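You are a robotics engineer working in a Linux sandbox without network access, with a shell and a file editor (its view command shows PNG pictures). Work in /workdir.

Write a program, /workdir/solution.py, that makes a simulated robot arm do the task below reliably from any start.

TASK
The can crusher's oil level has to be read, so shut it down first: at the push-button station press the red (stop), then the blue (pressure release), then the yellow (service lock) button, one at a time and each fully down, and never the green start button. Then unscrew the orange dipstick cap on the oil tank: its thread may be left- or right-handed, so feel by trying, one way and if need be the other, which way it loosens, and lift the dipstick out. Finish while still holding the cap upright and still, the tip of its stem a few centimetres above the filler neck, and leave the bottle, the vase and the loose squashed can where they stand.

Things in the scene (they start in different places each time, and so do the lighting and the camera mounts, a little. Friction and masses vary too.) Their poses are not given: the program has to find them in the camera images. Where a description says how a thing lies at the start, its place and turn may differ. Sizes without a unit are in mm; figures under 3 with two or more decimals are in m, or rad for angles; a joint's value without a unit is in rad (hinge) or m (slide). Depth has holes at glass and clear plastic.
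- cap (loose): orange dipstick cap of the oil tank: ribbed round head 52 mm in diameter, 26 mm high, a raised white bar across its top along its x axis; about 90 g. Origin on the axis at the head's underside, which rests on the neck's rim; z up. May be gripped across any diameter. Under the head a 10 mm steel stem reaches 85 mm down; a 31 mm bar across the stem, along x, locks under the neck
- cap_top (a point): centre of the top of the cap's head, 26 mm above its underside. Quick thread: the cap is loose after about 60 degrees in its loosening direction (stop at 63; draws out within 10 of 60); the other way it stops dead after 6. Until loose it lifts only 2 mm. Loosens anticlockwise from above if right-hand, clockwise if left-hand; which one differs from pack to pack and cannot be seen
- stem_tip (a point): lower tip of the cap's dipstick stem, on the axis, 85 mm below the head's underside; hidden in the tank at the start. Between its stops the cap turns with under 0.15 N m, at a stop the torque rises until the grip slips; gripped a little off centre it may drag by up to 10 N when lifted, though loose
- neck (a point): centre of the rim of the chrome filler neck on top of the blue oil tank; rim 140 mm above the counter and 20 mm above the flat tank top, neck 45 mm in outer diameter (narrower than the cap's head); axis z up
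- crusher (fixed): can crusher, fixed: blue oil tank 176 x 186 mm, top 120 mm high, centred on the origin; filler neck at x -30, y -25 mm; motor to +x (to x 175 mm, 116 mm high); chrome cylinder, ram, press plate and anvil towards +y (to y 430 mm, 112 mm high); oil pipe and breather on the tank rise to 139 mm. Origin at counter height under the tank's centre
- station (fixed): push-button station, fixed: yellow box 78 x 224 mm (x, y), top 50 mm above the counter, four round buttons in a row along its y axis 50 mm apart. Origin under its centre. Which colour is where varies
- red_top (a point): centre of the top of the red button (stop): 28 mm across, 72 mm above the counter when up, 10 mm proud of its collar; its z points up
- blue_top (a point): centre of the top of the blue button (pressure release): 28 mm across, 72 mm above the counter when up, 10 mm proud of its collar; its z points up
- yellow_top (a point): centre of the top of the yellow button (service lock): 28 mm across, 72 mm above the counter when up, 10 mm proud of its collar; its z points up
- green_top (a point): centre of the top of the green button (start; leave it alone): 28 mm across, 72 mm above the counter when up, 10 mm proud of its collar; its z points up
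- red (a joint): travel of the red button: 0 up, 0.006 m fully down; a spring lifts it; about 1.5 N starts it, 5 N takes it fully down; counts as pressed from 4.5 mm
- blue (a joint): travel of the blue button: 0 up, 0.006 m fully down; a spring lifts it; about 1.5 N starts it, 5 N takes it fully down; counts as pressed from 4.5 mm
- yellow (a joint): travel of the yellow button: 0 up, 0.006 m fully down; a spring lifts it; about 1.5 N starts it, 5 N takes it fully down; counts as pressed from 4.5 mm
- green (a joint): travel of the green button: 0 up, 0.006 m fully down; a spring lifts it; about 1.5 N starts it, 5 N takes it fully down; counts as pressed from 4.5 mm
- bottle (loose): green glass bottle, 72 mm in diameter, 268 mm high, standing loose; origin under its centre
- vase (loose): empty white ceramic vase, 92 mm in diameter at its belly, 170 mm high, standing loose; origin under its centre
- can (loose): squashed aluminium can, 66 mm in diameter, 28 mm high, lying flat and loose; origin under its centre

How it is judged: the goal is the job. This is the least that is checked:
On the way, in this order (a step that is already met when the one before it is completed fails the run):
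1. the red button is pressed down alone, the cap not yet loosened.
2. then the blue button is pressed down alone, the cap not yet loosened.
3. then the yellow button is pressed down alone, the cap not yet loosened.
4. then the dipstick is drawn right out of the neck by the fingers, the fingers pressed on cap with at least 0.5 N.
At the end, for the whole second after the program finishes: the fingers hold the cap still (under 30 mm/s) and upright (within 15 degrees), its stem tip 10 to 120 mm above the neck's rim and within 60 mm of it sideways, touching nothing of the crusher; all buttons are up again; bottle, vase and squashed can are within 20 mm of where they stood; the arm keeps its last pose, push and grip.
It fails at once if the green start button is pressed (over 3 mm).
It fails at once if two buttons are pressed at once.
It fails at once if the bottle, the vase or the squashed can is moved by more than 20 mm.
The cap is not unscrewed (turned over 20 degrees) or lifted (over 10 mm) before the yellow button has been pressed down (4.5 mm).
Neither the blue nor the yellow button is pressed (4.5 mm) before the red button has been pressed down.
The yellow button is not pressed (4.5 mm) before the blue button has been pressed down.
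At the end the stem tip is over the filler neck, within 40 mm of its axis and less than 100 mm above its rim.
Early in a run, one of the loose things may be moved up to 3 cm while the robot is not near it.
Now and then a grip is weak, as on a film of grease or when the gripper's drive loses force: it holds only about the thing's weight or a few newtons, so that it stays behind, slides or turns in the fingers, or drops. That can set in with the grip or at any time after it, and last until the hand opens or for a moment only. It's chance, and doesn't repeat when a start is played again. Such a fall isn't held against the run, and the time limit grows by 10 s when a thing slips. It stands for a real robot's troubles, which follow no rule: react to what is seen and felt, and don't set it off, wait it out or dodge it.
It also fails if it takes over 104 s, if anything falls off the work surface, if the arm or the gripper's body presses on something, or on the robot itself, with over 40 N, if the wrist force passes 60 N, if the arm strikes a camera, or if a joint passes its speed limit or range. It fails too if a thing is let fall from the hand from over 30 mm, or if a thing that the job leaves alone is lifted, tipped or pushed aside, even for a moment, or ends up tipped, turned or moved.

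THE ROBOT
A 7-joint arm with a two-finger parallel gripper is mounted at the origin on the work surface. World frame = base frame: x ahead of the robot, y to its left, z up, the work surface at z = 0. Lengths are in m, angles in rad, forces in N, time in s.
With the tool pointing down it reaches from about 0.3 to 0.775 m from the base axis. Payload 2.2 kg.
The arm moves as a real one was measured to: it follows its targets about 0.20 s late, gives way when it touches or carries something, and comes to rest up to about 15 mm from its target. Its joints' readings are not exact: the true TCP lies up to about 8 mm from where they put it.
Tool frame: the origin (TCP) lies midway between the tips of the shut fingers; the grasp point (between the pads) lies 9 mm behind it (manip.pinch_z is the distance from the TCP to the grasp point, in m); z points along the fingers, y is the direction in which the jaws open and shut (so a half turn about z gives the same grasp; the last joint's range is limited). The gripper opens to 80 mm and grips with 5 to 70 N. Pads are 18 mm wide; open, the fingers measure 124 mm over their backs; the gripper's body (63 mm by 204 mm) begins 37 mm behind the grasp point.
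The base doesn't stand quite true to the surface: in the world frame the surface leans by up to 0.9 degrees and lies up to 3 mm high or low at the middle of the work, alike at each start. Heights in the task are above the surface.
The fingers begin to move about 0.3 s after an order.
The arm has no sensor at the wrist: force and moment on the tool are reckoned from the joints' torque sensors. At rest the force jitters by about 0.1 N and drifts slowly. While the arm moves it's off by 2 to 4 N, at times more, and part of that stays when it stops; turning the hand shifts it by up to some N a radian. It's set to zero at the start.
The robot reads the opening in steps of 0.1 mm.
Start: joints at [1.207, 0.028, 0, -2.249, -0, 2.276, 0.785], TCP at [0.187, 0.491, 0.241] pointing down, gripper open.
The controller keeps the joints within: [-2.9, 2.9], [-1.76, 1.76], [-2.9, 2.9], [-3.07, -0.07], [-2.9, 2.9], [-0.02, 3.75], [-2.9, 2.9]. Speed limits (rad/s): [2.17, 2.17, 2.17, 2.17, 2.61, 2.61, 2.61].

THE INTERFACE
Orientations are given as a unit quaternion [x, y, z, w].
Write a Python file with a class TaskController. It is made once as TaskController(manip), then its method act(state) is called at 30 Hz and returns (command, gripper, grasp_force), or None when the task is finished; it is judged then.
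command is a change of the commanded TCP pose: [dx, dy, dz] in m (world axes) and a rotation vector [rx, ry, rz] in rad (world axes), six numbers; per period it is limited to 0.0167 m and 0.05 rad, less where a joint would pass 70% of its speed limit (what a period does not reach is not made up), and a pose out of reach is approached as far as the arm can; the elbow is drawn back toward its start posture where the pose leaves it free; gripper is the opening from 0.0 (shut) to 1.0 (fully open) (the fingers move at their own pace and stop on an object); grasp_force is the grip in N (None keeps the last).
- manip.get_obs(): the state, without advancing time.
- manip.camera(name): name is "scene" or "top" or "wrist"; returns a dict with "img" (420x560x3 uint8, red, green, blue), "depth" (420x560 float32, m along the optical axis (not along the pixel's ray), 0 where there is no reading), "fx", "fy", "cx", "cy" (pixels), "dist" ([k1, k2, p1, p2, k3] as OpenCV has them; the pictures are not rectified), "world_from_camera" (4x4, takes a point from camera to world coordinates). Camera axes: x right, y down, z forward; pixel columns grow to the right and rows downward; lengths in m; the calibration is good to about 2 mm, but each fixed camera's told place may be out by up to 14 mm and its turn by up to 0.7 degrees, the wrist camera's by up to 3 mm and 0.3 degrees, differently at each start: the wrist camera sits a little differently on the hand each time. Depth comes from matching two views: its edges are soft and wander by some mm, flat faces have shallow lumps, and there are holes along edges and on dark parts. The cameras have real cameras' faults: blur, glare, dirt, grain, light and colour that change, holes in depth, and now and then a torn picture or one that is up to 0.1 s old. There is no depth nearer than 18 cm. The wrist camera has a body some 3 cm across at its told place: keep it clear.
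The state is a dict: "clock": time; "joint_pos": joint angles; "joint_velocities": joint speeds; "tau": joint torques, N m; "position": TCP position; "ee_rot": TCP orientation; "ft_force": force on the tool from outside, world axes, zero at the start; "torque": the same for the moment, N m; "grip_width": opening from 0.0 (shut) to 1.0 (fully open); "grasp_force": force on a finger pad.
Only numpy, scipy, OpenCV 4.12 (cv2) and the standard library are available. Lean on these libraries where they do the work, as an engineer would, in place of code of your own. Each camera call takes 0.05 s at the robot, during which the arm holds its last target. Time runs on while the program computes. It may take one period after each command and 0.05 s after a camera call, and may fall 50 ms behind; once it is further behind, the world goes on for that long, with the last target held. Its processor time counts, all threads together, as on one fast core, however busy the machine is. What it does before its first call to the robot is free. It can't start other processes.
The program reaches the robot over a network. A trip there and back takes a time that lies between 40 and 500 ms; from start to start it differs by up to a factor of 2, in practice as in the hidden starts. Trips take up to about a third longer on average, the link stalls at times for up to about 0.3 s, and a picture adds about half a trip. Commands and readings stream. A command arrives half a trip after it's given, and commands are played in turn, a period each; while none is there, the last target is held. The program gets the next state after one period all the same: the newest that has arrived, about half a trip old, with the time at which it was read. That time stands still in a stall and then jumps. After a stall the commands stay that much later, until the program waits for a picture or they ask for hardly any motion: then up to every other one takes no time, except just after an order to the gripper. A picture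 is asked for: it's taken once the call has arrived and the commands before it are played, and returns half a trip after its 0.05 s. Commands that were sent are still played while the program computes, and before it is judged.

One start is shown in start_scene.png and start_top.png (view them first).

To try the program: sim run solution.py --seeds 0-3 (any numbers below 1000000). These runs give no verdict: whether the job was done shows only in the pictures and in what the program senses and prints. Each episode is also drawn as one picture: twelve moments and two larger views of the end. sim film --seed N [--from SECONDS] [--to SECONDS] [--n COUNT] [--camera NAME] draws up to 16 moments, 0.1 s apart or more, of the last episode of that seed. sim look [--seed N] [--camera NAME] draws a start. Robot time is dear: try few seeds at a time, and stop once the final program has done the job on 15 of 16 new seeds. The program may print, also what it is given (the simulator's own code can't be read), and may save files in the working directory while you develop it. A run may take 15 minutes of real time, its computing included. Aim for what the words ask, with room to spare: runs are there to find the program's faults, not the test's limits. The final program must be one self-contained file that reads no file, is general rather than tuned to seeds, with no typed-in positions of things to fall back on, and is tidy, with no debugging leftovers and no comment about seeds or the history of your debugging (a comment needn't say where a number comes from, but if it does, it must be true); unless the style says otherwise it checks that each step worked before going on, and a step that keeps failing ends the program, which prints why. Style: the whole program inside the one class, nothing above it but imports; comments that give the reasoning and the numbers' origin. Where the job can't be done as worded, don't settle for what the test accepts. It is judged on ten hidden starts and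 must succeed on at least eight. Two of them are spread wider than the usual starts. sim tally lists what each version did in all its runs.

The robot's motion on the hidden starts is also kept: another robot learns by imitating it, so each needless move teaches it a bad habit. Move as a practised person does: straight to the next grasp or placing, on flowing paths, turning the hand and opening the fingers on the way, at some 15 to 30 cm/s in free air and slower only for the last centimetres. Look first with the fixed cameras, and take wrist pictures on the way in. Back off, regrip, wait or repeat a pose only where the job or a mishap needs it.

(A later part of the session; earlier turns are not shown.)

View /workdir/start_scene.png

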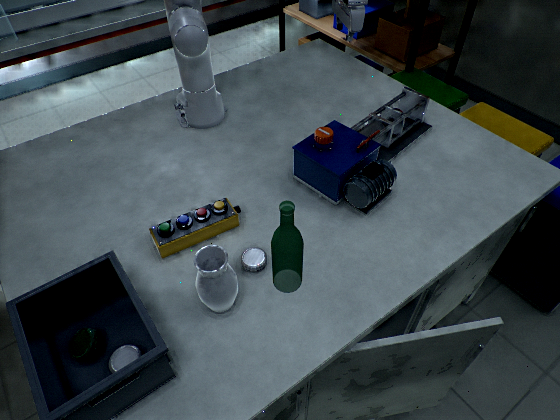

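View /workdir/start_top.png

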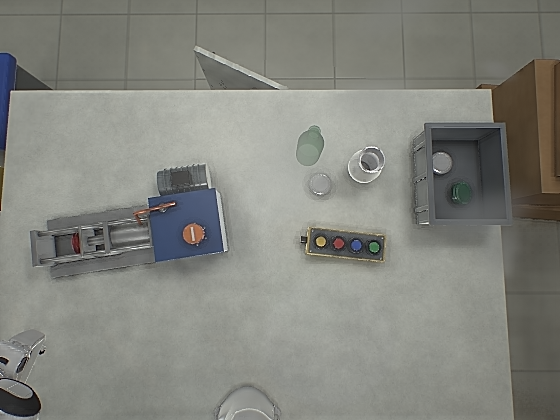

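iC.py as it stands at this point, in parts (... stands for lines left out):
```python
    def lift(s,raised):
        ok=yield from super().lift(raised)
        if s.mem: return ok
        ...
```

```bash
cd /workdir; python3 v2.py 7 data/r_1799226587653.pkl data/r_1799226679528.pkl data/r_1799226671944.pkl;  cp pics/v.png pics/v0.png; python3 view.py data/r_1799226587653.pkl 15 36; cp pics/p.png pics/p0.png; cp pics/v.png pics/v1.png; python3 view.py data/r_1799226756130.pkl 14 32
```

View /workdir/pics/v0.png

View /workdir/pics/v1.png

View /workdir/pics/p.png

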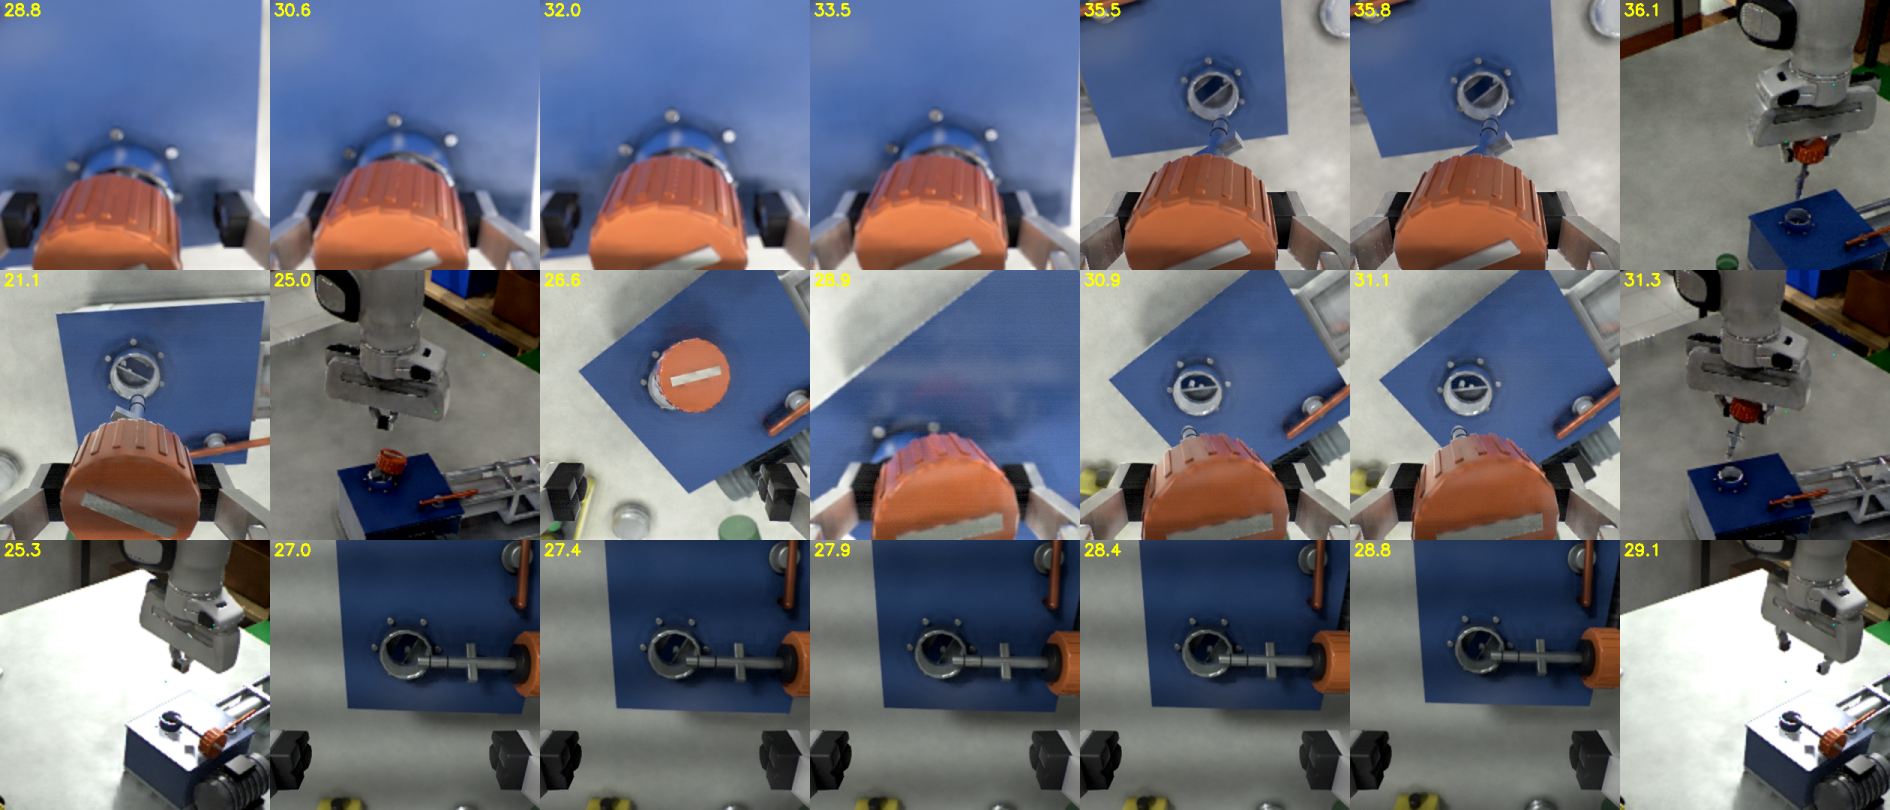

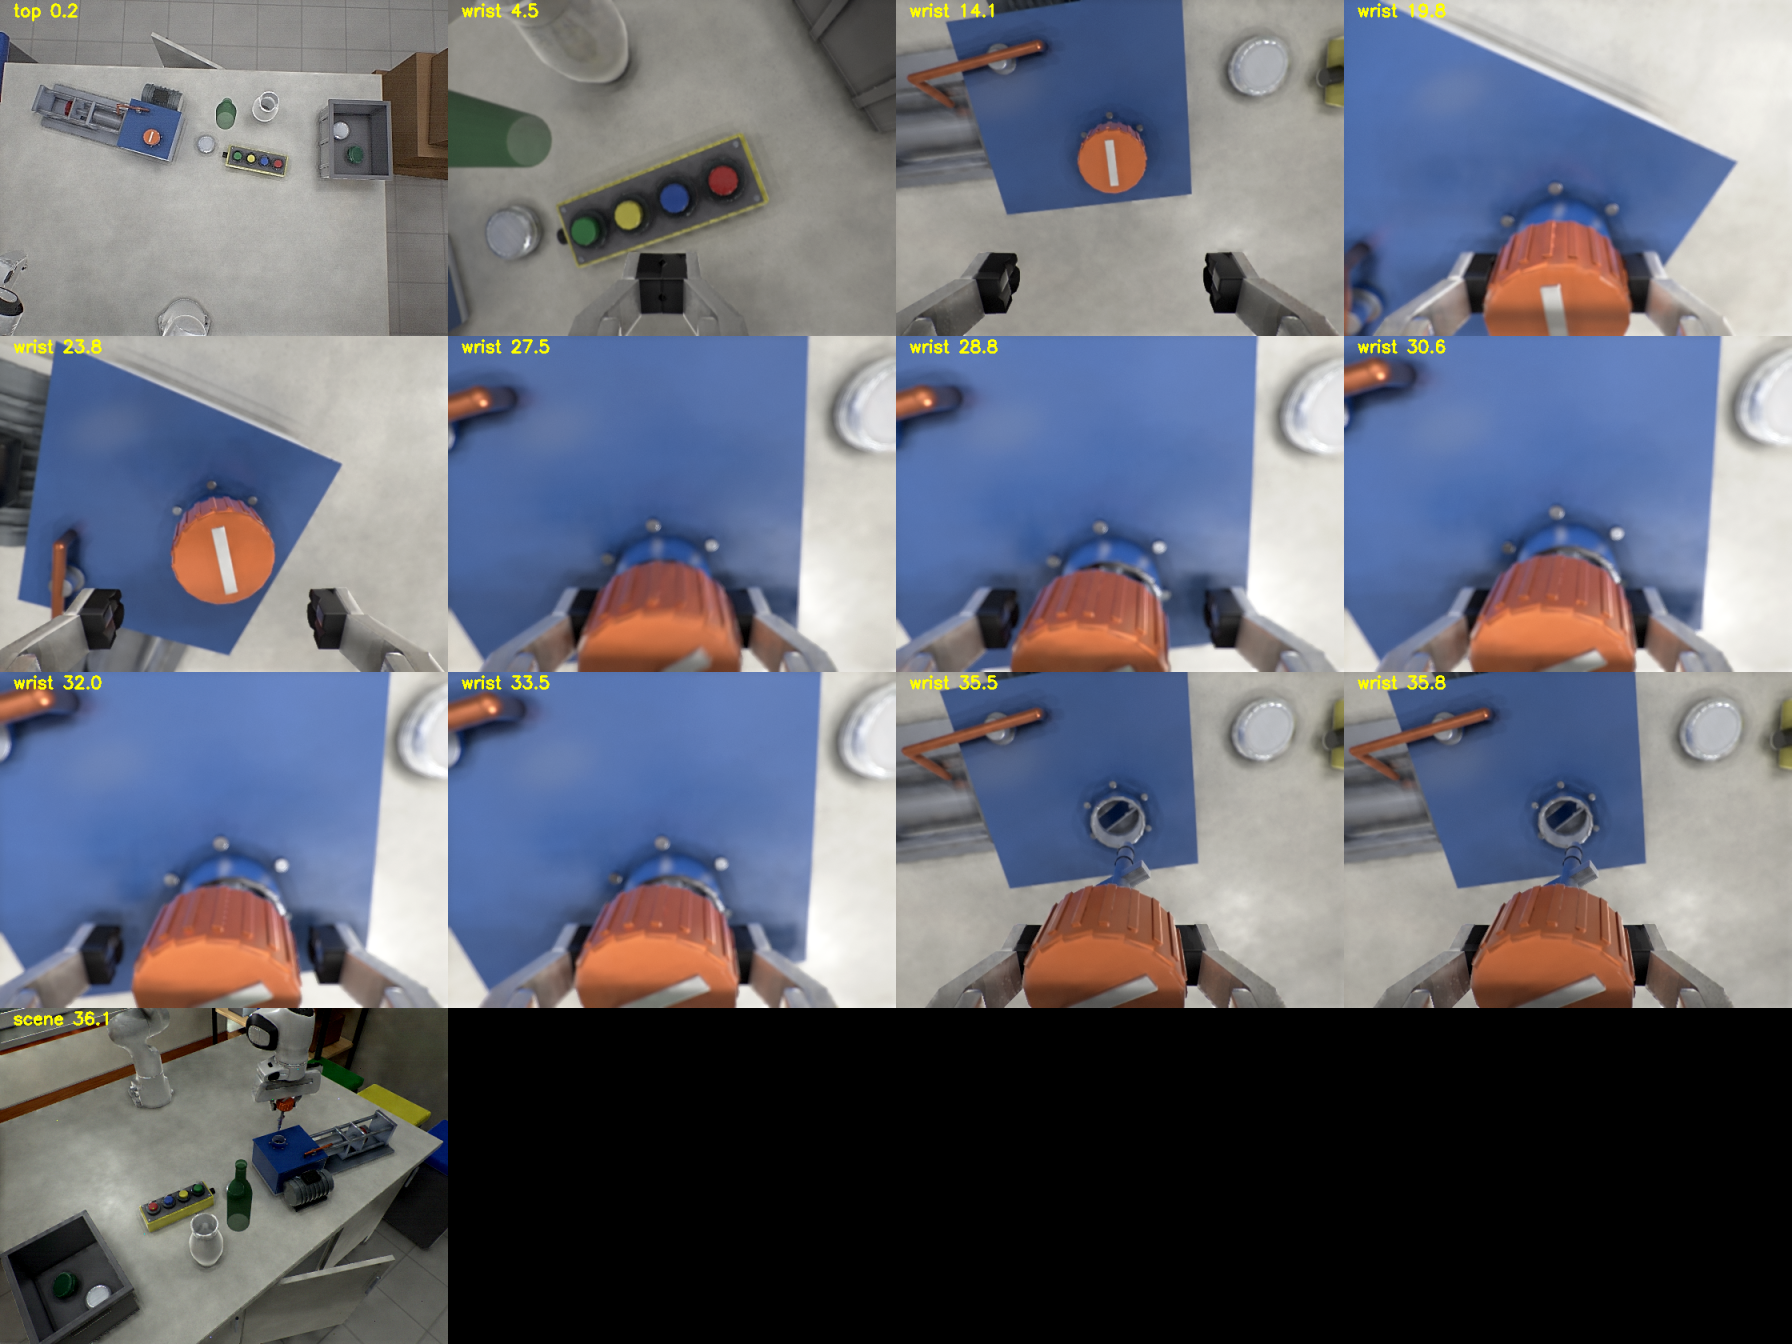

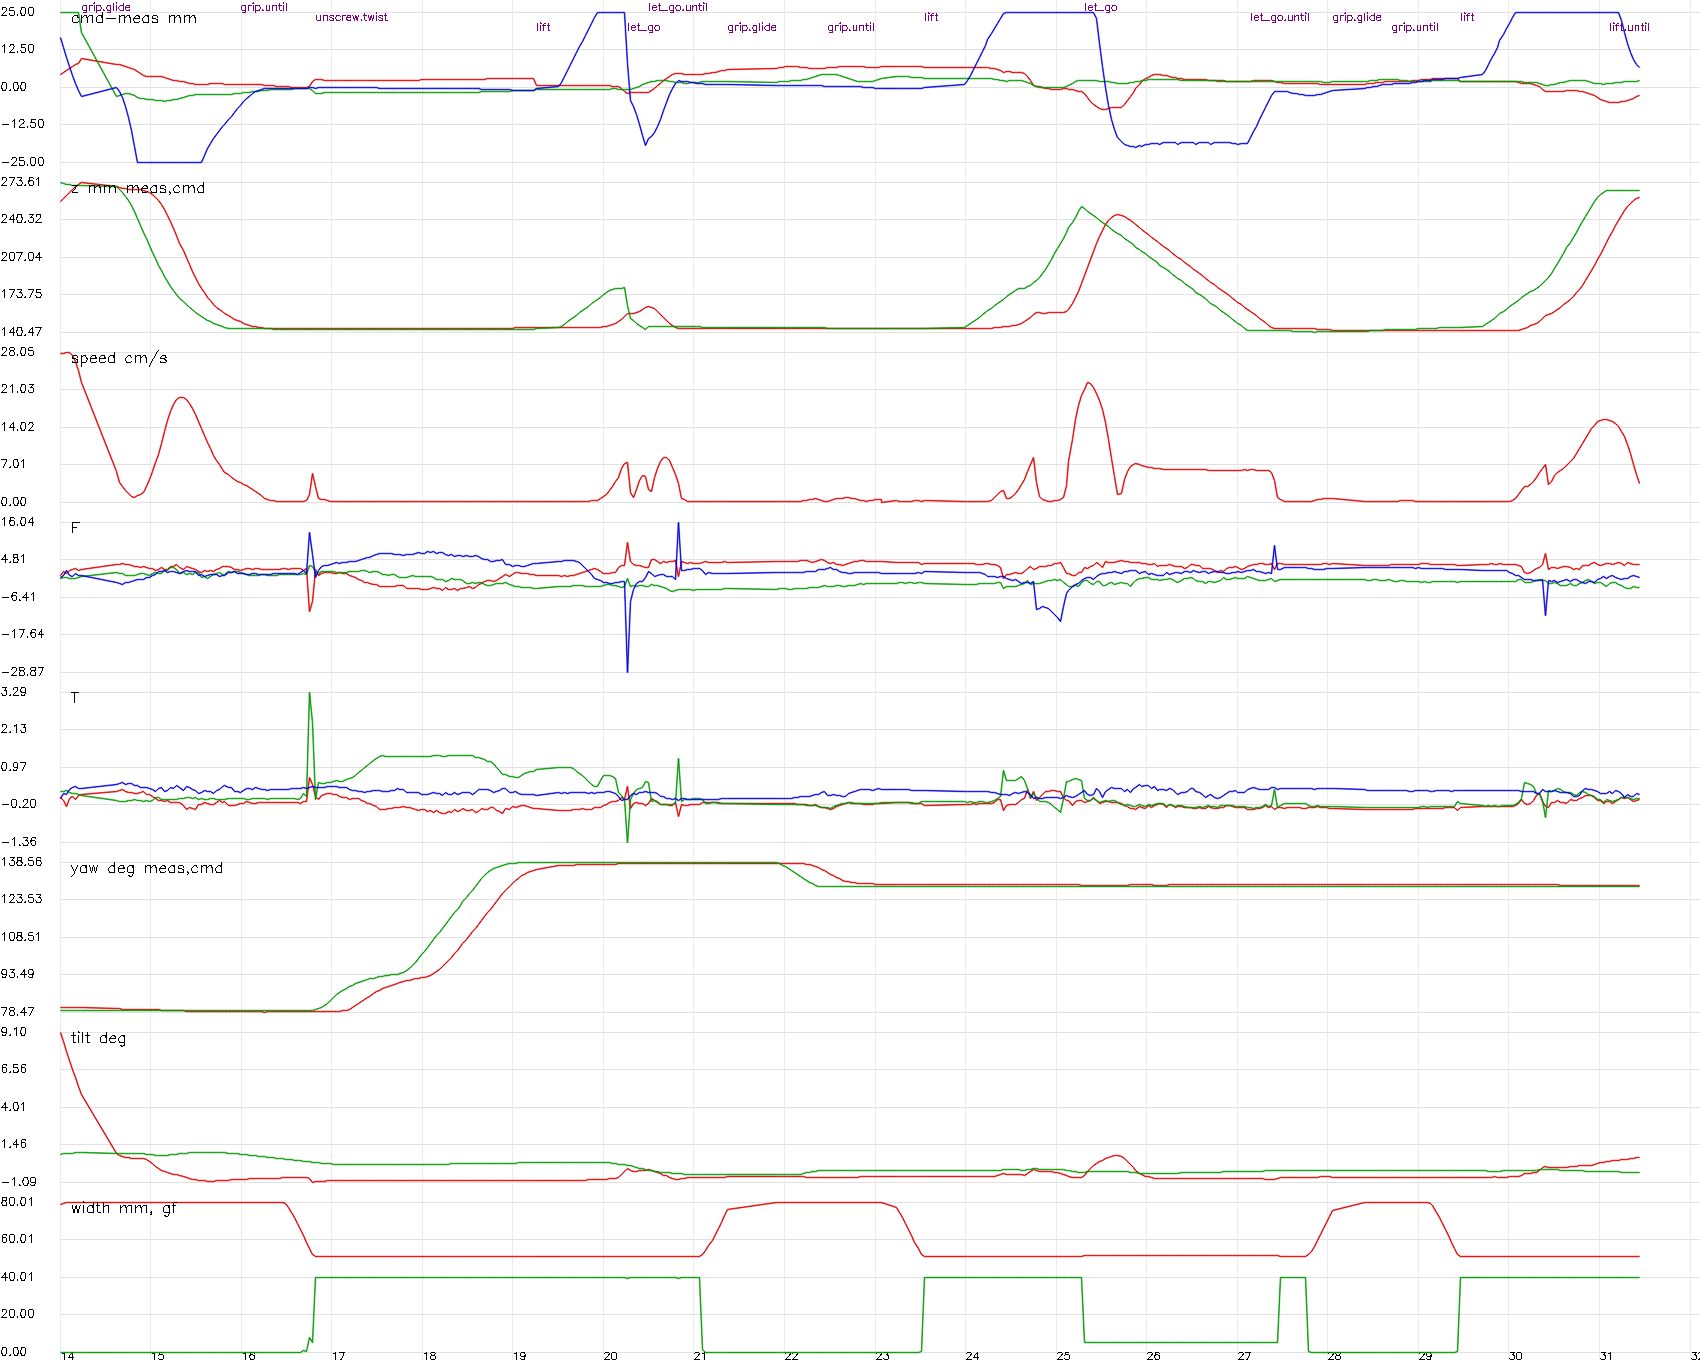

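```bash
cd /workdir; cat > ed7.py <<'E'
from edlib import *
import edlib
rep('''    # The cap draws out between 50 degrees and its stop at 63. Closing the fingers on its ribs can
    # turn it by some 3 degrees, so aim that much short of the stop.
    LOOSE = np.radians(59)
    LOOSE_MIN = np.radians(53)
''','''    LOOSE = np.radians(60)  # where the cap's cross bar lines up with the neck; the stop is at 63
    LOOSE_MIN = np.radians(53)  # it draws out from 50, and its bar is read to within about 3
''')
rep('''        cap = self.seat
        for _ in range(self.TRIES):
            raised = cap[2] - self.seat[2]  # more than nothing only after a fall
            if ((yield from self.grip(cap)) and (raised > 0 or (yield from self.unscrew()))
                    and (yield from self.lift(raised))):
                return
            yield from self.let_go()
            cap, bar = yield from self.look(self.find_cap_again, self.seat, "the cap on its neck")
            self.turned = self.wrap(bar - self.shut_bar, np.pi)
            self.say(f"cap found again {np.round((cap-self.seat)*1e3,1)} turned {np.degrees(self.turned):.0f}")
''','''        cap, perched = self.seat, False
        for _ in range(self.TRIES):
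            offset = cap - self.seat if perched else np.zeros(3)
            if ((yield from self.grip(cap, self.gripping_yaw(cap, offset)))
                    and (perched or (yield from self.unscrew())) and (yield from self.lift(offset))):
                return
            was_free = perched or self.ref[2] > self.grip_height + self.CROSS_BAR_CLEAR
            yield from self.let_go()
            cap, bar = yield from self.look(self.find_cap_again, self.seat, "the cap on its neck")
            self.turned = self.wrap(bar - self.shut_bar, np.pi)
            # A cap that fell back askew perches on its cross bar, loose whatever its turn.
            perched = was_free and np.linalg.norm(cap - self.seat) > 0.007
            self.say(f"gripping again: the cap is {'perched' if perched else 'seated'}, "
                     f"turned {np.degrees(self.turned):.0f} degrees {np.round((cap-self.seat)*1e3)}")
''')
rep('self.glide(legs, self.turning_yaw(cap), np.zeros(3), clear_of=cap[2], opening=1.0)','''self.glide(legs, self.gripping_yaw(cap, np.zeros(3)), lean=np.zeros(3),
                              opening=1.0, clear_of=cap[2])''')
func('turning_yaw','''
    def gripping_yaw(self, cap, offset):
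        """The yaw at which to grip a cap that is `offset` away from its seat."""
        route, upright = [cap - self.manip.pinch_z * self.UP], np.zeros((1, 3))
        if np.linalg.norm(offset[:2]) > 0.007:
            # It leans that way. Closing along the lean, the flat pads set it upright again.
            across = np.arctan2(offset[1], offset[0]) + np.pi / 2
            return self.clear_attitude(route, upright, yaws=across + np.pi * np.arange(-2, 3))[0]
        # Leave room for the turn still to come, either way while the thread's hand is unknown.
        senses = [np.sign(self.turned)] if abs(self.turned) > self.PAST_DEAD_STOP else [-1, 1]
        turns = [0.0] if offset.any() else [sense * self.LOOSE - self.turned for sense in senses]
        return self.clear_attitude(route, upright, np.outer(turns, [0, 0.55, 1.1]).ravel())[0]
''')
rep('sweep=(0.0,)):','sweep=(0.0,), yaws=None):')
rep('all_yaws = self.yaw + np.radians(np.arange(-270, 271, 10))','all_yaws = self.yaw + np.radians(np.arange(-270, 271, 10)) if yaws is None else yaws')
rep('def grip(self, cap):','def grip(self, cap, yaw):')
rep('''        # Pinched 2 mm below its middle, the head has the further to slide before it is lost.
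        target = cap - (self.manip.pinch_z + 0.002) * self.UP
''','''        target = cap - self.manip.pinch_z * self.UP
''')
rep('(target, 0.045)], self.turning_yaw(cap))','(target, 0.045)], yaw)')
rep('''    TIP_HEIGHT = 0.040''','''    CROSS_BAR_CLEAR = 0.016  # the cross bar is felt to brush the neck after 12 mm of lift
    TIP_HEIGHT = 0.042''')
S=edlib.s;a=S.index('    def lift(');b=S.index('        yield from self.until(lambda: self.at_rest() or')
edlib.s=S[:a]+'''    def lift(self, offset):
        """Draw the dipstick up the neck's axis. True if it ends above it, firm in the fingers.

        Kept exactly over the neck, a cap that slips falls back into it and can be gripped again.
        """
        start = self.state["position"].copy()
        seated = start - offset
        goal = seated[2] + self.STEM + self.TIP_HEIGHT
        speed, stuck, pulling = 0.0, 0, 0
        while self.ref[2] < goal - 0.001 and self.holding():
            # Until the cross bar is through, the target leads by at most 38 mm, about 20 N.
            height = self.state["position"][2]
            self.touching = height < start[2] + self.CROSS_BAR_CLEAR
            room = (height + 0.038 if self.touching else goal) - self.ref[2]
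            speed = min(speed + 0.4 * self.DT, 0.06 if self.touching else 0.16, np.sqrt(max(room, 0.0)))
            sideways = self.limit((seated - self.ref)[:2], 0.04 * self.DT)
            self.ref = self.ref + np.r_[sideways, speed * self.DT]
            stuck = stuck + 1 if room < 0.001 else 0
            pull = np.linalg.norm(self.state["ft_force"] - self.free_force)
            pulling = pulling + 1 if pull > self.PULL_LIMIT else 0  # a mere bump lasts one period
            if stuck * self.DT > 0.8 or pulling >= 3:
                self.say("the cap does not come up")
                self.ref = np.r_[self.ref[:2], height]
                return False
            yield
'''+S[b:]
rep('''        tip = self.state["position"][2] - seated - self.STEM
        if abs(tip - self.TIP_HEIGHT) > 0.02 or not self.check_grip():
            return False
        self.say(f"done: the dipstick is out, its tip {tip * 1e3:.0f} mm above the neck")
        return True
''','''        tip = self.state["position"][2] - seated[2] - self.STEM
        self.say(f"the dipstick is out, its tip {tip * 1e3:.0f} mm above the neck")
        return abs(tip - self.TIP_HEIGHT) < 0.02 and self.check_grip()
''')
rep('''        start_force = max''','''        def in_fingers():  # by its head, however weakly, or pinched by an edge
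            return (self.width() > 2 * self.HEAD_RADIUS - 0.005
                    or (self.width() > 0.004 and self.state["grasp_force"] > 0.2))

        start_force = max''')
rep('self.width() > 0.004\n               and','in_fingers()\n               and')
func('find_cap_again','''
    def find_cap_again(self, cam, seat):
        """The cap after a slip: on its seat, or up to some 3 cm off it if its cross bar has caught."""
        for raised in (0.0, 0.03):
            found = self.find_head(cam, seat + raised * self.UP, free_height=True)
            if found is not None and np.linalg.norm(found[0] - seat) < 0.045:
                return np.r_[found[0][:2], max(found[0][2], seat[2])], found[1]
        return None
''')
rep('''        face &= ndimage.binary_erosion(image.any(axis=2), iterations=9)
''','''        whole = face.sum()
        face &= ndimage.binary_erosion(image.any(axis=2), iterations=9)
        if face.sum() < 0.45 * whole:  # the frame's edge may then hide the bar altogether
            return None
''')
rep('''        self.barinfo = max(contrast) / max(np.median(contrast), 1e-9), max(contrast)
        if max(contrast) <= 2 * np''','''        self.barinfo = max(contrast) / max(np.median(contrast), 1e-9), max(contrast), face.sum()/whole
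        if max(contrast) <= 3 * np''')
func('glide','''
    def glide(self, legs, yaw=None, lean=None, opening=None, clear_of=-1.0, exit_speed=0.0):
        """Run through (point, speed) legs in one flowing move.

        The hand takes on `yaw`, `lean` and `opening` on the way: from when the TCP is higher than
        `clear_of` until the last leg. With an `exit_speed` the move ends still going down.
        """
        points = np.array([self.ref] + [point for point, _ in legs])
        durations = np.linalg.norm(np.diff(points, axis=0), axis=1) / [speed for _, speed in legs]
        times = np.r_[0.0, np.cumsum(np.maximum(durations, self.DT))]
        moments = np.linspace(0, times[-1], 50)
        begin = moments[np.argmax(np.interp(moments, times, points[:, 2]) > clear_of)]
        end = max(times[max(len(legs) - 1, 1)], begin + self.DT)
        turn = 0.0 if yaw is None else yaw - self.yaw
        tip = 0.0 if lean is None else lean - self.lean
        # A mean turning rate of 0.6 rad/s leaves the last joint room for undoing the first's swing.
        stretch = max(1.0, np.hypot(turn, np.linalg.norm(tip)) / 0.6 / (end - begin))
        times, begin, end = times * stretch, begin * stretch, end * stretch
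        # A moving average over 0.3 s rounds the corners and ramps the speed up and down.
        half = 4
        ticks = np.arange(1 - half, np.ceil(times[-1] / self.DT) + half + 1) * self.DT
        path = np.column_stack([np.interp(ticks, times, axis) for axis in points.T])
        path[:, 2] -= exit_speed * np.maximum(ticks - times[-1], 0.0)
        path = ndimage.uniform_filter1d(path, 2 * half + 1, axis=0, mode="nearest")
        share = np.clip((ticks - begin) / (end - begin), 0, 1)
        start_yaw, start_lean = self.yaw, self.lean
        for point, part in zip(path[:-half] if exit_speed else path, share**2 * (3 - 2 * share)):
            self.ref, self.yaw, self.lean = point, start_yaw + part * turn, start_lean + part * tip
            if opening is not None and part > 0:
                self.opening = opening
            yield
''')
rep('    TRIES = 4','    TRIES = 5')
save()
E
python3 ed7.py; python3 t3.py 8 | cut -c1-130; sed -i 's/def lift(s,raised)/def lift(s,o)/; s/lift(raised)/lift(o)/' iC.py; cat solution.py
```

```text
data/r_1799226510070.pkl
  15.0 (array([  5.5,  16.6, 104.8]), 'bar-yaw 84.2') misfit 0.904 [8.8 7.7 1. ] w 80.0 f 0.0
  20.5 (array([  0.5,  -0.8, -12.3]), 'bar-yaw 30.0') misfit 0.939 [5.9 4.  0.6] w 55.2 f 0.1
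  22.1 (array([  0.7,  -0.7, -12.6]), 'bar-yaw 29.8') misfit 0.947 [6.4 4.2 0.6] w 80.0 f 0.0
  27.0 (array([  1. ,   1. , -14.3]), 'bar-yaw 38.1') misfit 0.991 [9.7 4.6 0.5] w 51.0 f 39.9
  29.1 (array([  0.9,   0.9, -14.3]), 'bar-yaw 38.8') misfit 0.950 [12.   5.3  0.5] w 51.0 f 39.9
  29.4 (array([  0.6,   1. , -14.1]), 'bar-yaw 37.8') misfit 0.973 [12.8  5.5  0.5] w 51.0 f 39.9
data/r_1799226587653.pkl
  14.1 (array([  7.6,  -5.3, 109.5]), 'bar-yaw 5.6') misfit 0.890 [9.9 9.4 1. ] w 80.0 f 0.0
  19.8 None misfit 0.953 -1 w 51.0 f 40.0
  23.8 (array([-1. ,  0.4, 43.5]), 'bar-yaw 10.5') misfit 0.872 [17.1 10.6  1. ] w 80.0 f 0.0
  27.5 None misfit 0.688 -1 w 50.6 f 39.5
  28.8 None misfit 0.740 -1 w 80.0 f 0.0
  30.6 None misfit 0.732 -1 w 50.6 f 39.9
  32.0 None misfit 0.658 [2.7 2.3 0.5] w 80.0 f 0.0
  33.5 None misfit 0.750 -1 w 50.9 f 40.0
  35.5 None misfit 0.762 -1 w 50.7 f 39.9
  35.8 None misfit 0.781 -1 w 50.7 f 39.9
data/r_1799226671944.pkl
  14.1 (array([ -6.1,  11.4, 103.2]), 'bar-yaw -64.7') misfit 1.000 [7.9 9.1 1. ] w 80.0 f 0.0
  19.1 (array([  1.7,  -0. , -16.1]), 'bar-yaw -67.1') misfit 0.947 [11.8  7.6  0.5] w 51.1 f 39.6
  21.3 (array([  1. ,   0. , -15.6]), 'bar-yaw -66.9') misfit 0.938 [12.7  8.4  0.5] w 51.1 f 39.7
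  27.0 None misfit -1.000 -1 w 80.0 f 0.0
  27.4 None misfit -1.000 -1 w 80.0 f 0.0
  27.9 None misfit -1.000 -1 w 80.0 f 0.0
  28.4 None misfit -1.000 -1 w 80.0 f 0.0
  28.8 None misfit -1.000 -1 w 80.0 f 0.0
data/r_1799226679528.pkl
  14.1 (array([ -0.1,  21.3, 108.6]), 'bar-yaw 62.6') misfit 0.988 [7.1 5.8 1. ] w 80.0 f 0.0
  19.0 (array([  2.8,   0.6, -14.2]), 'bar-yaw 61.1') misfit 0.888 [7.7 5.  0.6] w 51.1 f 39.8
  21.1 (array([  1.8,   1.5, -13.1]), 'bar-yaw 61.2') misfit 0.732 [7.3 5.5 0.6] w 51.1 f 39.8
  26.6 (array([14.3, 15.4, 94.4]), 'bar-yaw -74.0') misfit 0.989 [6.3 5.7 1. ] w 80.0 f 0.0
  28.9 None misfit 0.677 -1 w 51.8 f 39.2
  30.9 None misfit 0.565 -1 w 51.8 f 39.3
  31.1 None misfit 0.606 -1 w 51.8 f 39.3
data/r_1799226756130.pkl
  14.6 (array([-14.7,   4.1, 116.1]), 'bar-yaw 81.1') misfit 1.000 [9.3 8.8 1. ] w 80.0 f 0.0
  19.5 (array([  1.5,   1.3, -14.2]), 'bar-yaw 81.0') misfit 0.939 [7.1 9.4 0.6] w 51.1 f 39.6
  21.8 (array([ -0.4,   1.1, -10.3]), 'bar-yaw 83.0') misfit 0.714 [8.4 9.9 0.7] w 80.0 f 0.0
  23.9 (array([  2.5,   1. , -15.5]), 'bar-yaw -88.6') misfit 0.822 [6.6 9.6 0.5] w 51.0 f 39.9
  28.3 (array([  0. ,   1.1, -12.4]), 'bar-yaw -89.3') misfit 0.708 [8.4 9.7 0.6] w 80.0 f 0.0
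  29.7 None misfit 0.819 -1 w 51.0 f 39.9
  31.7 None misfit 0.752 -1 w 51.0 f 39.9
  31.9 None misfit 0.758 -1 w 51.0 f 39.9
import itertools
from collections import deque

import cv2
import numpy as np
from scipy import ndimage, optimize
from scipy.spatial.transform import Rotation


class TaskController:
    """Shuts the can crusher down (red, blue, yellow) and draws its dipstick.

    The job is one generator, `job`, which yields once per control period. It moves a reference
    pose (`ref`, `yaw`; the tool always points down) that `act` turns into commands.

    The fixed cameras and the joint readings are each out by a centimetre or so, so they only say
    where to look. What is touched is located with the wrist camera, whose pose comes from the same
    joint readings as the TCP's: their error then drops out.
    """

    DT = 1 / 30
    UP = np.array([0.0, 0.0, 1.0])

    # Sizes from the task description, in m; heights are above the counter.
    COLOURS = ("red", "blue", "yellow", "green")  # the first three are pressed, in this order
    BUTTON_TOP, BUTTON_RADIUS, BUTTON_PITCH = 0.072, 0.014, 0.050
    BUTTON_PROUD, BUTTON_TRAVEL = 0.010, 0.006
    TANK_TOP, RIM = 0.120, 0.140
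    HEAD_RADIUS, HEAD_HEIGHT, STEM = 0.026, 0.026, 0.085
    BOTTLE_RADIUS, BOTTLE_HEIGHT = 0.036, 0.268
    # The hand as boxes that reach up from a height above the TCP (centre along the tool's x, half
    # sizes, that height): gripper's body, camera with bracket (told 81 mm out, 91 mm up), wrist.
    HAND = ((0.0, 0.032, 0.102, 0.046), (0.06, 0.04, 0.02, 0.07), (0.0, 0.055, 0.055, 0.11))

    LOOSE = np.radians(60)  # where the cap's cross bar lines up with the neck; the stop is at 63
    LOOSE_MIN = np.radians(53)  # it draws out from 50, and its bar is read to within about 3
    PAST_DEAD_STOP = np.radians(15)  # its 6 degrees, and what the grip and the stop give under load
    STOP_TORQUE = 0.45  # N m: three times the most that the cap takes between its stops
    PRESS_FORCE = 9.0  # N: the 5 N that bottom a button, plus the force reading's 4 N of error
    PULL_LIMIT = 22.0  # N: twice the drag of a loose cap
    GRIP_FORCE = 40.0  # N: carries the 10 N of drag and the torque at a stop with a wide margin
    CROSS_BAR_CLEAR = 0.016  # the cross bar is felt to brush the neck after 12 mm of lift
    TIP_HEIGHT = 0.042  # "a few centimetres" between the stem's tip and the rim
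    HOP = 0.032  # height over the buttons between presses: twice the arm's worst error
    FAST = 0.28  # m/s in free air
    TRIES = 5

    class Failed(Exception):
        """A step has kept failing; the message says why."""

    def __init__(self, manip):
        self.manip = manip
        self.steps = None
        self.opening = 1.0
        self.touching = False
        self.lean = np.zeros(3)  # rotation vector that tips the hand out of the vertical
        self.bias = np.zeros(3)
        self.history = deque(maxlen=45)  # (reference, command) of the last 1.5 s, newest first
        self.lag = 12.0  # periods from a command to its reading; measured anew on the move
        self.turned = 0.0  # the cap's turn from shut, anticlockwise from above
        self.sense = 1.0  # right-hand threads are the commoner, so anticlockwise is tried first

    def act(self, state):
        self.state = state
        if self.steps is None:
            self.ref = np.array(state["position"], float)
            self.yaw = self.hand_yaw()
            self.sent = self.ref.copy(), Rotation.from_quat(state["ee_rot"])
            self.history.extend([(self.ref, self.ref)] * self.history.maxlen)
            self.steps = self.job()
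        try:
            next(self.steps)
        except StopIteration:
            return None
        except self.Failed as why:
            self.say(f"giving up: {why}")
            return None
        self.update_bias()
        position, rotation = self.ref + self.bias, self.attitude(self.yaw, self.lean)
        # Stay inside the limits per period, so that `sent` remains the robot's true target.
        shift = self.limit(position - self.sent[0], 0.016)
        turn = self.limit((rotation * self.sent[1].inv()).as_rotvec(), 0.045)
        self.sent = self.sent[0] + shift, Rotation.from_rotvec(turn) * self.sent[1]
        self.history.appendleft((self.ref.copy(), self.sent[0]))
        return np.r_[shift, turn], self.opening, self.GRIP_FORCE

    def say(self, text):
        print(f"{self.state['clock']:5.1f} s  {text}")

    # ------------------------------------------------------------------ the job

    def job(self):
        buttons, cap = self.survey()
        buttons = yield from self.shut_down(buttons, cap)
        yield from self.draw_dipstick(cap, buttons[2])

    def shut_down(self, buttons, cap):
        # From 15 cm above the buttons the wrist camera sees at least three of them past the shut
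        # fingers, even with the hand halfway over to the red one, where it goes next.
        view = (buttons.mean(axis=0) + buttons[0]) / 2 + 0.15 * self.UP
        red, blue, yellow = buttons[:3] - self.BUTTON_TRAVEL * self.UP
        hop = self.HOP * self.UP
        route = [view, red, (red + blue) / 2 + hop, blue, (blue + yellow) / 2 + hop, yellow,
                 *np.linspace(yellow + hop, self.departure(yellow, cap), 4)]
        # Leaning about the row's own axis gains room beside it and none is lost over the buttons.
        row = (blue - red) / np.linalg.norm(blue - red)
        leans = np.outer(np.radians([0, 12, -12, 24, -24]), row)
        # But a lean must not bring the wrist, 0.22 m up the tool, inside those 0.45 m either.
        wrists = buttons[:, None] + Rotation.from_rotvec(leans).apply(0.22 * self.UP)
        radii = np.linalg.norm(wrists[..., :2], axis=2).min(axis=0)
        leans = leans[radii >= min(radii[0], 0.45)]
        yaw, lean = self.clear_attitude(route, leans)
        self.opening = 0.0
        # The way there bows over the cap and around the base. Passing much closer to the base
        # than 0.45 m makes the elbow swing over, faster than the joints may follow.
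        middle = (self.ref + view) / 2
        bow = np.r_[middle[:2] * max(0.45 / np.linalg.norm(middle[:2]) - 1, 0.0),
                    max(cap[2] + 0.08 - middle[2], 0.0)]
        arc = [(self.ref + part * (view - self.ref) + 4 * part * (1 - part) * bow, self.FAST)
               for part in np.arange(1, 8) / 8]
        yield from self.glide([*arc, *self.ease_into(view)], yaw, lean)
        buttons = yield from self.look(self.refine_buttons, buttons, "the buttons")

        for index, colour in enumerate(self.COLOURS[:3]):
            for _ in range(self.TRIES):
                if (yield from self.press(buttons[index])):
                    break
                self.say(f"the {colour} button was not felt to go down; looking again")
                yield from self.glide([*self.rise(buttons[index]), *self.ease_into(view)])
                buttons = yield from self.look(self.refine_buttons, buttons, "the buttons")
            else:
                yield from self.glide(self.rise(buttons[index]))
                raise self.Failed(f"the {colour} button does not go down")
            self.say(f"{colour} pressed")
        return buttons

    def press(self, top):
        """Hop over to a button and push it home. True if it bottomed where it should."""
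        # A leaning hand touches with the edge of its 18 mm wide fingertips, ahead of the TCP.
        top = top + 0.009 * np.sin(np.linalg.norm(self.lean)) * self.UP
        down = top - self.BUTTON_TRAVEL * self.UP
        yield from self.glide([*self.rise(top), (top + self.HOP * self.UP, 0.2),
                               (top + 0.012 * self.UP, 0.08)], exit_speed=0.04)
        free_force, speed, firm = self.state["ft_force"][2], 0.04, 0
        # The arm gives way by over 1 mm per N, so its target has to go well below the button:
        # 12 mm about bottoms it, the rest is crept, and 35 mm keeps the push under 30 N.
        while firm < 3 and self.ref[2] > down[2] - 0.035:
            position, push = self.state["position"], self.state["ft_force"][2] - free_force
            self.touching = self.touching or position[2] < top[2] + 0.002
            off_centre = np.linalg.norm((position - top)[:2])
            if self.ref[2] < down[2] - 0.012:
                wanted = 0.012
            elif off_centre > 0.007 and not self.touching:
                wanted = 0.015  # leaves the bias time to bring the fingertips over the centre
            else:
                wanted = 0.04
            speed += 0.3 * (wanted - speed)
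            self.ref = self.ref - speed * self.DT * self.UP
            firm = firm + 1 if push > self.PRESS_FORCE else 0
            yield
        self.touching = False
        error = self.state["position"] - down
        self.say(f"press error {np.round(error * 1e3, 1)} push {push:.1f}")
        return firm >= 3 and np.linalg.norm(error[:2]) < self.BUTTON_RADIUS and abs(error[2]) < 0.008

    def rise(self, top):
        """The leg straight up off a button, if the hand is down there."""
        height = top[2] + self.HOP
        return [(np.r_[self.ref[:2], height], 0.15)] if self.ref[2] < height else []

    def departure(self, button, cap):
        """A point early on the way from the station to the cap, with the fingers above the cap."""
        return np.r_[0.65 * button[:2] + 0.35 * cap[:2], cap[2] + 0.07]

    def draw_dipstick(self, cap, last_button):
        # 11 cm above the cap the camera is far enough from the tank's top to read its depth.
        legs = [*self.rise(last_button), (self.departure(last_button, cap), self.FAST),
                *self.ease_into(cap + 0.11 * self.UP)]
        yield from self.glide(legs, self.gripping_yaw(cap, np.zeros(3)), lean=np.zeros(3),
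                              opening=1.0, clear_of=cap[2])
        # `seat` is the head's centre while it rests on the neck, `shut_bar` its bar's heading then.
        self.seat, self.shut_bar = yield from self.look(self.find_seated_cap, cap, "the cap")
        cap, perched = self.seat, False
        for _ in range(self.TRIES):
            offset = cap - self.seat if perched else np.zeros(3)
            if ((yield from self.grip(cap, self.gripping_yaw(cap, offset)))
                    and (perched or (yield from self.unscrew())) and (yield from self.lift(offset))):
                return
            was_free = perched or self.ref[2] > self.grip_height + self.CROSS_BAR_CLEAR
            yield from self.let_go()
            cap, bar = yield from self.look(self.find_cap_again, self.seat, "the cap on its neck")
            self.turned = self.wrap(bar - self.shut_bar, np.pi)
            # A cap that fell back askew perches on its cross bar, loose whatever its turn.
            perched = was_free and np.linalg.norm(cap - self.seat) > 0.007
            self.say(f"gripping again: the cap is {'perched' if perched else 'seated'}, "
                     f"turned {np.degrees(self.turned):.0f} degrees {np.round((cap-self.seat)*1e3)}")
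        raise self.Failed("the cap will not come out")

    def grip(self, cap, yaw):
        """Come down around the head, centre on it and close. True if it is firmly held."""
        target = cap - self.manip.pinch_z * self.UP
        legs = [(target + height * self.UP, speed) for height, speed in ((0.04, 0.18), (0.015, 0.09))
                if self.ref[2] > target[2] + height]
        yield from self.glide([*legs, (target, 0.045)], yaw)
        # The fingers start 0.3 s after the order, by when the last 4 mm have been covered.
        yield from self.until(lambda: np.abs(self.state["position"] - target).max() < 0.004
                              and abs(self.hand_yaw() - self.yaw) < 0.03, 2.0)
        self.free_force, self.free_torque = self.state["ft_force"], self.state["torque"][2]
        self.opening = 0.0
        yield from self.until(lambda: self.width() < 2 * self.HEAD_RADIUS + 0.005, 2.0)
        self.touching = True
        yield from self.until(self.holding, 0.3)  # the last millimetres, and the force building up
        self.grip_height, self.in_hand = self.state["position"][2], None
        self.say(f"grip error {np.round((self.state['position'] - target) * 1e3, 1)}")
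        return self.check_grip()

    def check_grip(self):
< truncated lines 262-572 >
...rays * depth[rows, columns, None]) @ pose[:3, :3].T + pose[:3, 3]

    def counter(self, points):
        """The counter's height as a function of (x, y), fitted to it and to the tank's flat top."""
        z = points[:, 2] - self.TANK_TOP * (points[:, 2] > self.TANK_TOP / 2)
        basis = np.c_[points[:, :2], np.ones(len(z))]
        plane = np.zeros(3)
        for band in (0.03, 0.012, 0.006, 0.004):
            flat = np.abs(basis @ plane - z) < band
            if flat.sum() < 200:
                return None
            plane = np.linalg.lstsq(basis[flat], z[flat], rcond=None)[0]
        return lambda xy: xy[..., :2] @ plane[:2] + plane[2]

    def plan_view(self, cam, centre, half, step):
        """The picture redrawn as seen from straight above, on the level plane through `centre`.

        Things on that plane get their true size and shape. Returns the colour planes and the world
        (x, y) of each cell; columns run along x and rows along y.
        """
        count = round(half / step)
        grid = np.dstack(np.meshgrid(*[np.arange(-count, count + 1) * step] * 2)) + centre[:2]
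        pose = cam["world_from_camera"]
        corner = np.r_[grid[0, 0], centre[2]]
        cell_to_ray = pose[:3, :3].T @ np.c_[[step, 0, 0], [0, step, 0], corner - pose[:3, 3]]
        maps = cv2.initUndistortRectifyMap(cam["K"], cam["dist"], np.linalg.inv(cell_to_ray),
                                           np.eye(3), grid.shape[:2], cv2.CV_32FC1)
        return cv2.remap(cam["img"], *maps, cv2.INTER_LINEAR), grid

    @staticmethod
    def colour_maps(image):
        """How much each pixel has of each colour, whatever the brightness.

        The blur and the 60 added to the brightness keep grain in dark parts from passing as colour.
        """
        r, g, b = cv2.split(cv2.GaussianBlur(np.float32(image), (0, 0), 1.0))
        total = r + g + b + 60
        maps = {"red": r - np.maximum(g, b) - np.abs(g - b), "blue": b - np.maximum(r, g),
                "yellow": np.minimum(r, g) - b - np.maximum(r - 1.3 * g, 0),
                "green": g - np.maximum(r, b), "orange": np.minimum(r - b, 3 * np.minimum(r - g, g - b)),
                "warm": 2 * (r - g)}  # also takes in the cap's flanks, where they mirror the tank
        return {name: np.maximum(value / total, 0) for name, value in maps.items()}

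    @staticmethod
    def disc_score(plane, radius):
        """Mean over a disc of `radius` cells less the mean over the ring around it."""
        span = np.arange(-int(1.5 * radius), int(1.5 * radius) + 1)
        distance = np.hypot(*np.meshgrid(span, span))
        disc, ring = distance <= radius, (distance > radius) & (distance <= 1.5 * radius)
        return cv2.filter2D(plane, -1, np.float32(disc / disc.sum() - ring / ring.sum()))

    @staticmethod
    def peaks(score, grid, count):
        """The highest local maxima, as rows of x, y, score."""
        cells = np.flatnonzero((score == cv2.dilate(score, np.ones((9, 9)))) & (score > 0.015))
        cells = cells[np.argsort(-score.flat[cells])[:count]]
        return np.c_[grid.reshape(-1, 2)[cells], score.flat[cells]]

    def survey(self):
        """Rough places of the button tops and the cap's head, and what stands in the hand's way."""
        buttons = cap = self.obstacles = None
        for name in ("top", "scene", "top", "scene", "top"):
            cam = self.picture(name)
            points = self.cloud(cam, 3)
            points = points[(np.hypot(points[:, 0], points[:, 1]) < 0.95) & (points[:, 0] > 0.2)]
            counter = self.counter(points)
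            if counter is None:
                continue
            if self.obstacles is None:
                self.obstacles = self.find_obstacles(cam, points)
            if buttons is None:
                buttons = self.find_buttons(cam, counter)
            if cap is None:
                cap = self.find_cap(cam, counter)
            if buttons is not None and cap is not None:
                self.obstacles = self.obstacles[np.linalg.norm(self.obstacles - cap, axis=1) > 0.06]
                return buttons, cap
        raise self.Failed(f"the fixed cameras do not find the {'buttons' if buttons is None else 'cap'}")

    def reach_view(self, cam, counter, height):
        """Colour maps, in 3 mm cells, of all that the arm can reach at a height above the counter."""
        middle = np.array([0.45, 0.0])
        image, grid = self.plan_view(cam, np.r_[middle, counter(middle) + height], 0.7, 0.003)
        return self.colour_maps(image), grid

    def find_buttons(self, cam, counter):
        """Four discs, one of each colour, that lie in a row at the right pitch."""
        # The outline of a low cylinder is centred on the point halfway up its axis.
        maps, grid = self.reach_view(cam, counter, self.BUTTON_TOP - self.BUTTON_PROUD / 2)
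        spots = [self.peaks(self.disc_score(maps[name], self.BUTTON_RADIUS / 0.003), grid, 6)
                 for name in self.COLOURS]
        rows = np.array(list(itertools.product(*spots))).reshape(-1, 4, 3)
        rows = rows[np.ptp(rows[..., :2], axis=1).max(axis=1) < 3.3 * self.BUTTON_PITCH]
        for row in sorted(rows, key=lambda row: -row[:, 2].prod()):
            middle = row[:, :2].mean(axis=0)
            along = np.linalg.svd(row[:, :2] - middle)[2][0]
            slots = np.argsort(np.argsort(row[:, :2] @ along)) - 1.5
            ideal = middle + np.outer(slots * self.BUTTON_PITCH, along)
            if np.abs(ideal - row[:, :2]).max() < 0.008:
                return np.c_[ideal, counter(ideal) + self.BUTTON_TOP]
        return None

    def find_cap(self, cam, counter):
        """An orange disc of the head's size with the blue tank around it."""
        height = self.RIM + self.HEAD_HEIGHT / 2
        maps, grid = self.reach_view(cam, counter, height)
        on_tank = cv2.blur(maps["blue"], (40, 40)) > 0.015
        spots = self.peaks(self.disc_score(maps["orange"], self.HEAD_RADIUS / 0.003) * on_tank, grid, 1)
        if len(spots) == 0 or spots[0, 2] < 0.07:
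            return None
        return np.r_[spots[0, :2], counter(spots[0]) + height]

    def find_obstacles(self, cam, points):
        """Points on whatever is taller than the buttons; the arm itself is higher than 0.3 m."""
        found = [points[(points[:, 2] > 0.09) & (points[:, 2] < 0.3) & (points[:, 0] > 0.3)]]
        # The glass bottle has no depth: it is the largest green hole. Its outline points away from
        # the camera, so the nearest point of that outline, cast on the counter, is on its foot.
        glass = (cam["depth"] == 0) & (self.colour_maps(cam["img"])["green"] > 0.015)
        outline = self.largest_outline(glass, 9)
        if outline is not None:
            pose = cam["world_from_camera"]
            rays = np.c_[self.undistort(cam, outline), np.ones(len(outline))] @ pose[:3, :3].T
            reach = rays[:, :2] * pose[2, 3] / -rays[:, 2:]
            foot = reach[np.argmin(np.linalg.norm(reach, axis=1))]
            centre = pose[:2, 3] + foot * (1 + self.BOTTLE_RADIUS / np.linalg.norm(foot))
            found += [self.circle(np.r_[centre, share * self.BOTTLE_HEIGHT], self.BOTTLE_RADIUS)
                      for share in (0.5, 0.75, 1.0)]
        return np.vstack(found)

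    @staticmethod
    def circle(centre, radius):
        angles = np.linspace(0, 2 * np.pi, 48, endpoint=False)
        return centre + radius * np.c_[np.cos(angles), np.sin(angles), 0 * angles]

    @staticmethod
    def largest_outline(mask, width):
        """Outline pixels of the largest blob, less gaps and parts narrower than `width` pixels."""
        mask, square = np.uint8(mask), np.ones((width, width), np.uint8)
        disc = cv2.getStructuringElement(cv2.MORPH_ELLIPSE, (width // 2 | 1,) * 2)
        mask = cv2.morphologyEx(cv2.medianBlur(mask, 5), cv2.MORPH_CLOSE, square)
        mask = cv2.morphologyEx(mask, cv2.MORPH_OPEN, disc)
        contours = cv2.findContours(mask, cv2.RETR_EXTERNAL, cv2.CHAIN_APPROX_NONE)[0]
        return max(contours, key=cv2.contourArea)[:, 0] if contours else None

    def refine_buttons(self, cam, rough):
        """Fit the whole row to a wrist picture, so that a button hidden by the fingers is no loss."""
        counter = self.counter(self.cloud(cam, 5))
        if counter is None:
            return None
        middle = rough.mean(axis=0)[:2]
        height = counter(middle) + self.BUTTON_TOP - self.BUTTON_PROUD / 2
        image, grid = self.plan_view(cam, np.r_[middle, height], 0.14, 0.001)
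        maps = self.colour_maps(image)
        scores = [self.disc_score(maps[name], self.BUTTON_RADIUS / 0.001) for name in self.COLOURS]
        best = None
        for angle in np.radians(np.arange(-5, 5.1, 0.5)):
            offsets = Rotation.from_euler("z", angle).apply(rough - rough.mean(axis=0))[:, :2]
            # Each button's score for every shift of the row by up to 45 mm (the cells are 1 mm).
            shifted = np.array([cv2.getRectSubPix(score, (91, 91), tuple(140 + offset * 1e3))
                                for score, offset in zip(scores, offsets)])
            row, column = np.unravel_index(np.argmax(shifted.sum(axis=0)), (91, 91))
            fits = shifted[:, row, column]
            if best is None or fits.sum() > best[0].sum():
                best = fits, middle + offsets + (np.array([column, row]) - 45) * 1e-3
        fits, places = best
        self.say(f"fits {np.round(fits,3)} shift {np.round((places-rough[:,:2]).mean(0)*1e3)}")
        if np.sum(fits > 0.03) < 3:
            return None
        return np.c_[places, counter(places) + self.BUTTON_TOP]

    def find_head(self, cam, guess, free_height):
        """Centre of the upright head whose outline matches the orange blob, and its bar's heading.

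        With `free_height` the height follows from the blob's size; else it stays that of `guess`.
        """
        warm = self.colour_maps(cam["img"])["warm"]
        rim = np.vstack([self.circle(side * self.HEAD_HEIGHT / 2 * self.UP, self.HEAD_RADIUS)
                         for side in (-1, 1)])
        expected = self.to_camera(cam, guess + rim) * cam["fx"] + [cam["cx"], cam["cy"]]
        centre, radius = cv2.minEnclosingCircle(np.float32(expected))
        window = cv2.circle(np.zeros(warm.shape, np.uint8), np.int32(centre), int(2.2 * radius), 1, -1)
        level = np.percentile(warm[window > 0], 92) if window.any() else 0.0
        # The copper oil pipe has the same colour, but is far thinner than the head.
        outline = self.largest_outline(warm * window > max(0.36 * level, 0.05), int(0.4 * radius) | 1)
        if outline is None:
            return None
        margin = 0.25 * radius  # closing the gaps also joins the blob to a nearby edge of the frame
        outline = outline[np.all((outline > margin) & (outline < np.array(warm.shape[::-1]) - margin), axis=1)]
        if len(outline) < 2 * radius:
            return None
        directions = self.circle(np.zeros(3), 1.0)[:, :2].T
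        extents = self.undistort(cam, outline[::3]) @ directions

        def head(shift):
            return guess + shift * [1, 1, free_height]

        def misfit(shift):
            """Pixels by which each outline point lies outside the head's convex outline."""
            model = (self.to_camera(cam, head(shift) + rim) @ directions).max(axis=0)
            return (extents - model).max(axis=1) * cam["fx"]

        # The second pass all but ignores what is left over: reflections on the fingers, glare.
        fit = optimize.least_squares(misfit, np.zeros(3), loss="soft_l1", x_scale=0.01, max_nfev=25)
        fit = optimize.least_squares(misfit, fit.x, loss="cauchy", f_scale=1.5, x_scale=0.01, max_nfev=15)
        self.misfit = np.mean(np.abs(fit.fun) < 1 + 0.04 * radius)
        if self.misfit < 0.55:
            return None
        centre = head(fit.x)
        bar = self.find_bar(cam, centre + (self.HEAD_HEIGHT / 2 + 0.002) * self.UP)
        return None if bar is None else (centre, bar)

    def find_bar(self, cam, top):
        """Heading (modulo a half turn) of the white bar: the one along which two edges line up.

        Edges survive the glare that can bleach part of the cap as white as the bar.
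        """
        image, grid = self.plan_view(cam, top, self.HEAD_RADIUS, 0.0005)
        face = np.linalg.norm(grid - top[:2], axis=2) < 0.7 * self.HEAD_RADIUS
        whole = face.sum()
        face &= ndimage.binary_erosion(image.any(axis=2), iterations=9)
        if face.sum() < 0.45 * whole:  # the frame's edge may then hide the bar altogether
            return None
        orange = self.colour_maps(image)["orange"]
        slope = np.dstack(np.gradient(orange)[::-1])[face]
        cells = np.argwhere(face)[:, ::-1]
        headings = np.radians(np.arange(180))
        contrast = []
        for across in np.c_[-np.sin(headings), np.cos(headings)]:
            place = cells @ across + 2 * len(face)
            # Each cell is shared between two bins, or the grid's own directions would stand out.
            bins, part, step = place.astype(int), place % 1, slope @ across
            profile = (np.bincount(bins, step * (1 - part), 4 * len(face))
                       + np.bincount(bins + 1, step * part, 4 * len(face)))
            contrast.append(np.ptp(profile))
        self.barinfo = max(contrast) / max(np.median(contrast), 1e-9), max(contrast), face.sum()/whole
        if max(contrast) <= 3 * np.median(contrast):
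            return None
        return headings[np.argmax(contrast)]

    def find_seated_cap(self, cam, rough):
        counter = self.counter(self.cloud(cam, 5))
        if counter is None:
            return None
        guess = np.r_[rough[:2], counter(rough) + self.RIM + self.HEAD_HEIGHT / 2]
        return self.find_head(cam, guess, free_height=False)

    def find_cap_again(self, cam, seat):
        """The cap after a slip: on its seat, or up to some 3 cm off it if its cross bar has caught."""
        for raised in (0.0, 0.03):
            found = self.find_head(cam, seat + raised * self.UP, free_height=True)
            if found is not None and np.linalg.norm(found[0] - seat) < 0.045:
                return np.r_[found[0][:2], max(found[0][2], seat[2])], found[1]
        return None

    def see_held_cap(self):
        """The wrist camera's line of sight to the head, and the cap's turn from shut.

        Both are None if two pictures fail to show them; the feel of the hand must do then.
        """
        for _ in range(2):
            cam = self.picture("wrist")
            found = self.find_head(cam, self.state["position"] + self.manip.pinch_z * self.UP, True)
            if found is not None:
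                pose = cam["world_from_camera"]
                sight = (found[0] - pose[:3, 3]) @ pose[:3, :3]
                return sight / np.linalg.norm(sight), self.wrap(found[1] - self.shut_bar, np.pi)
        self.say("cannot make out the cap in the fingers")
        return None, None
```

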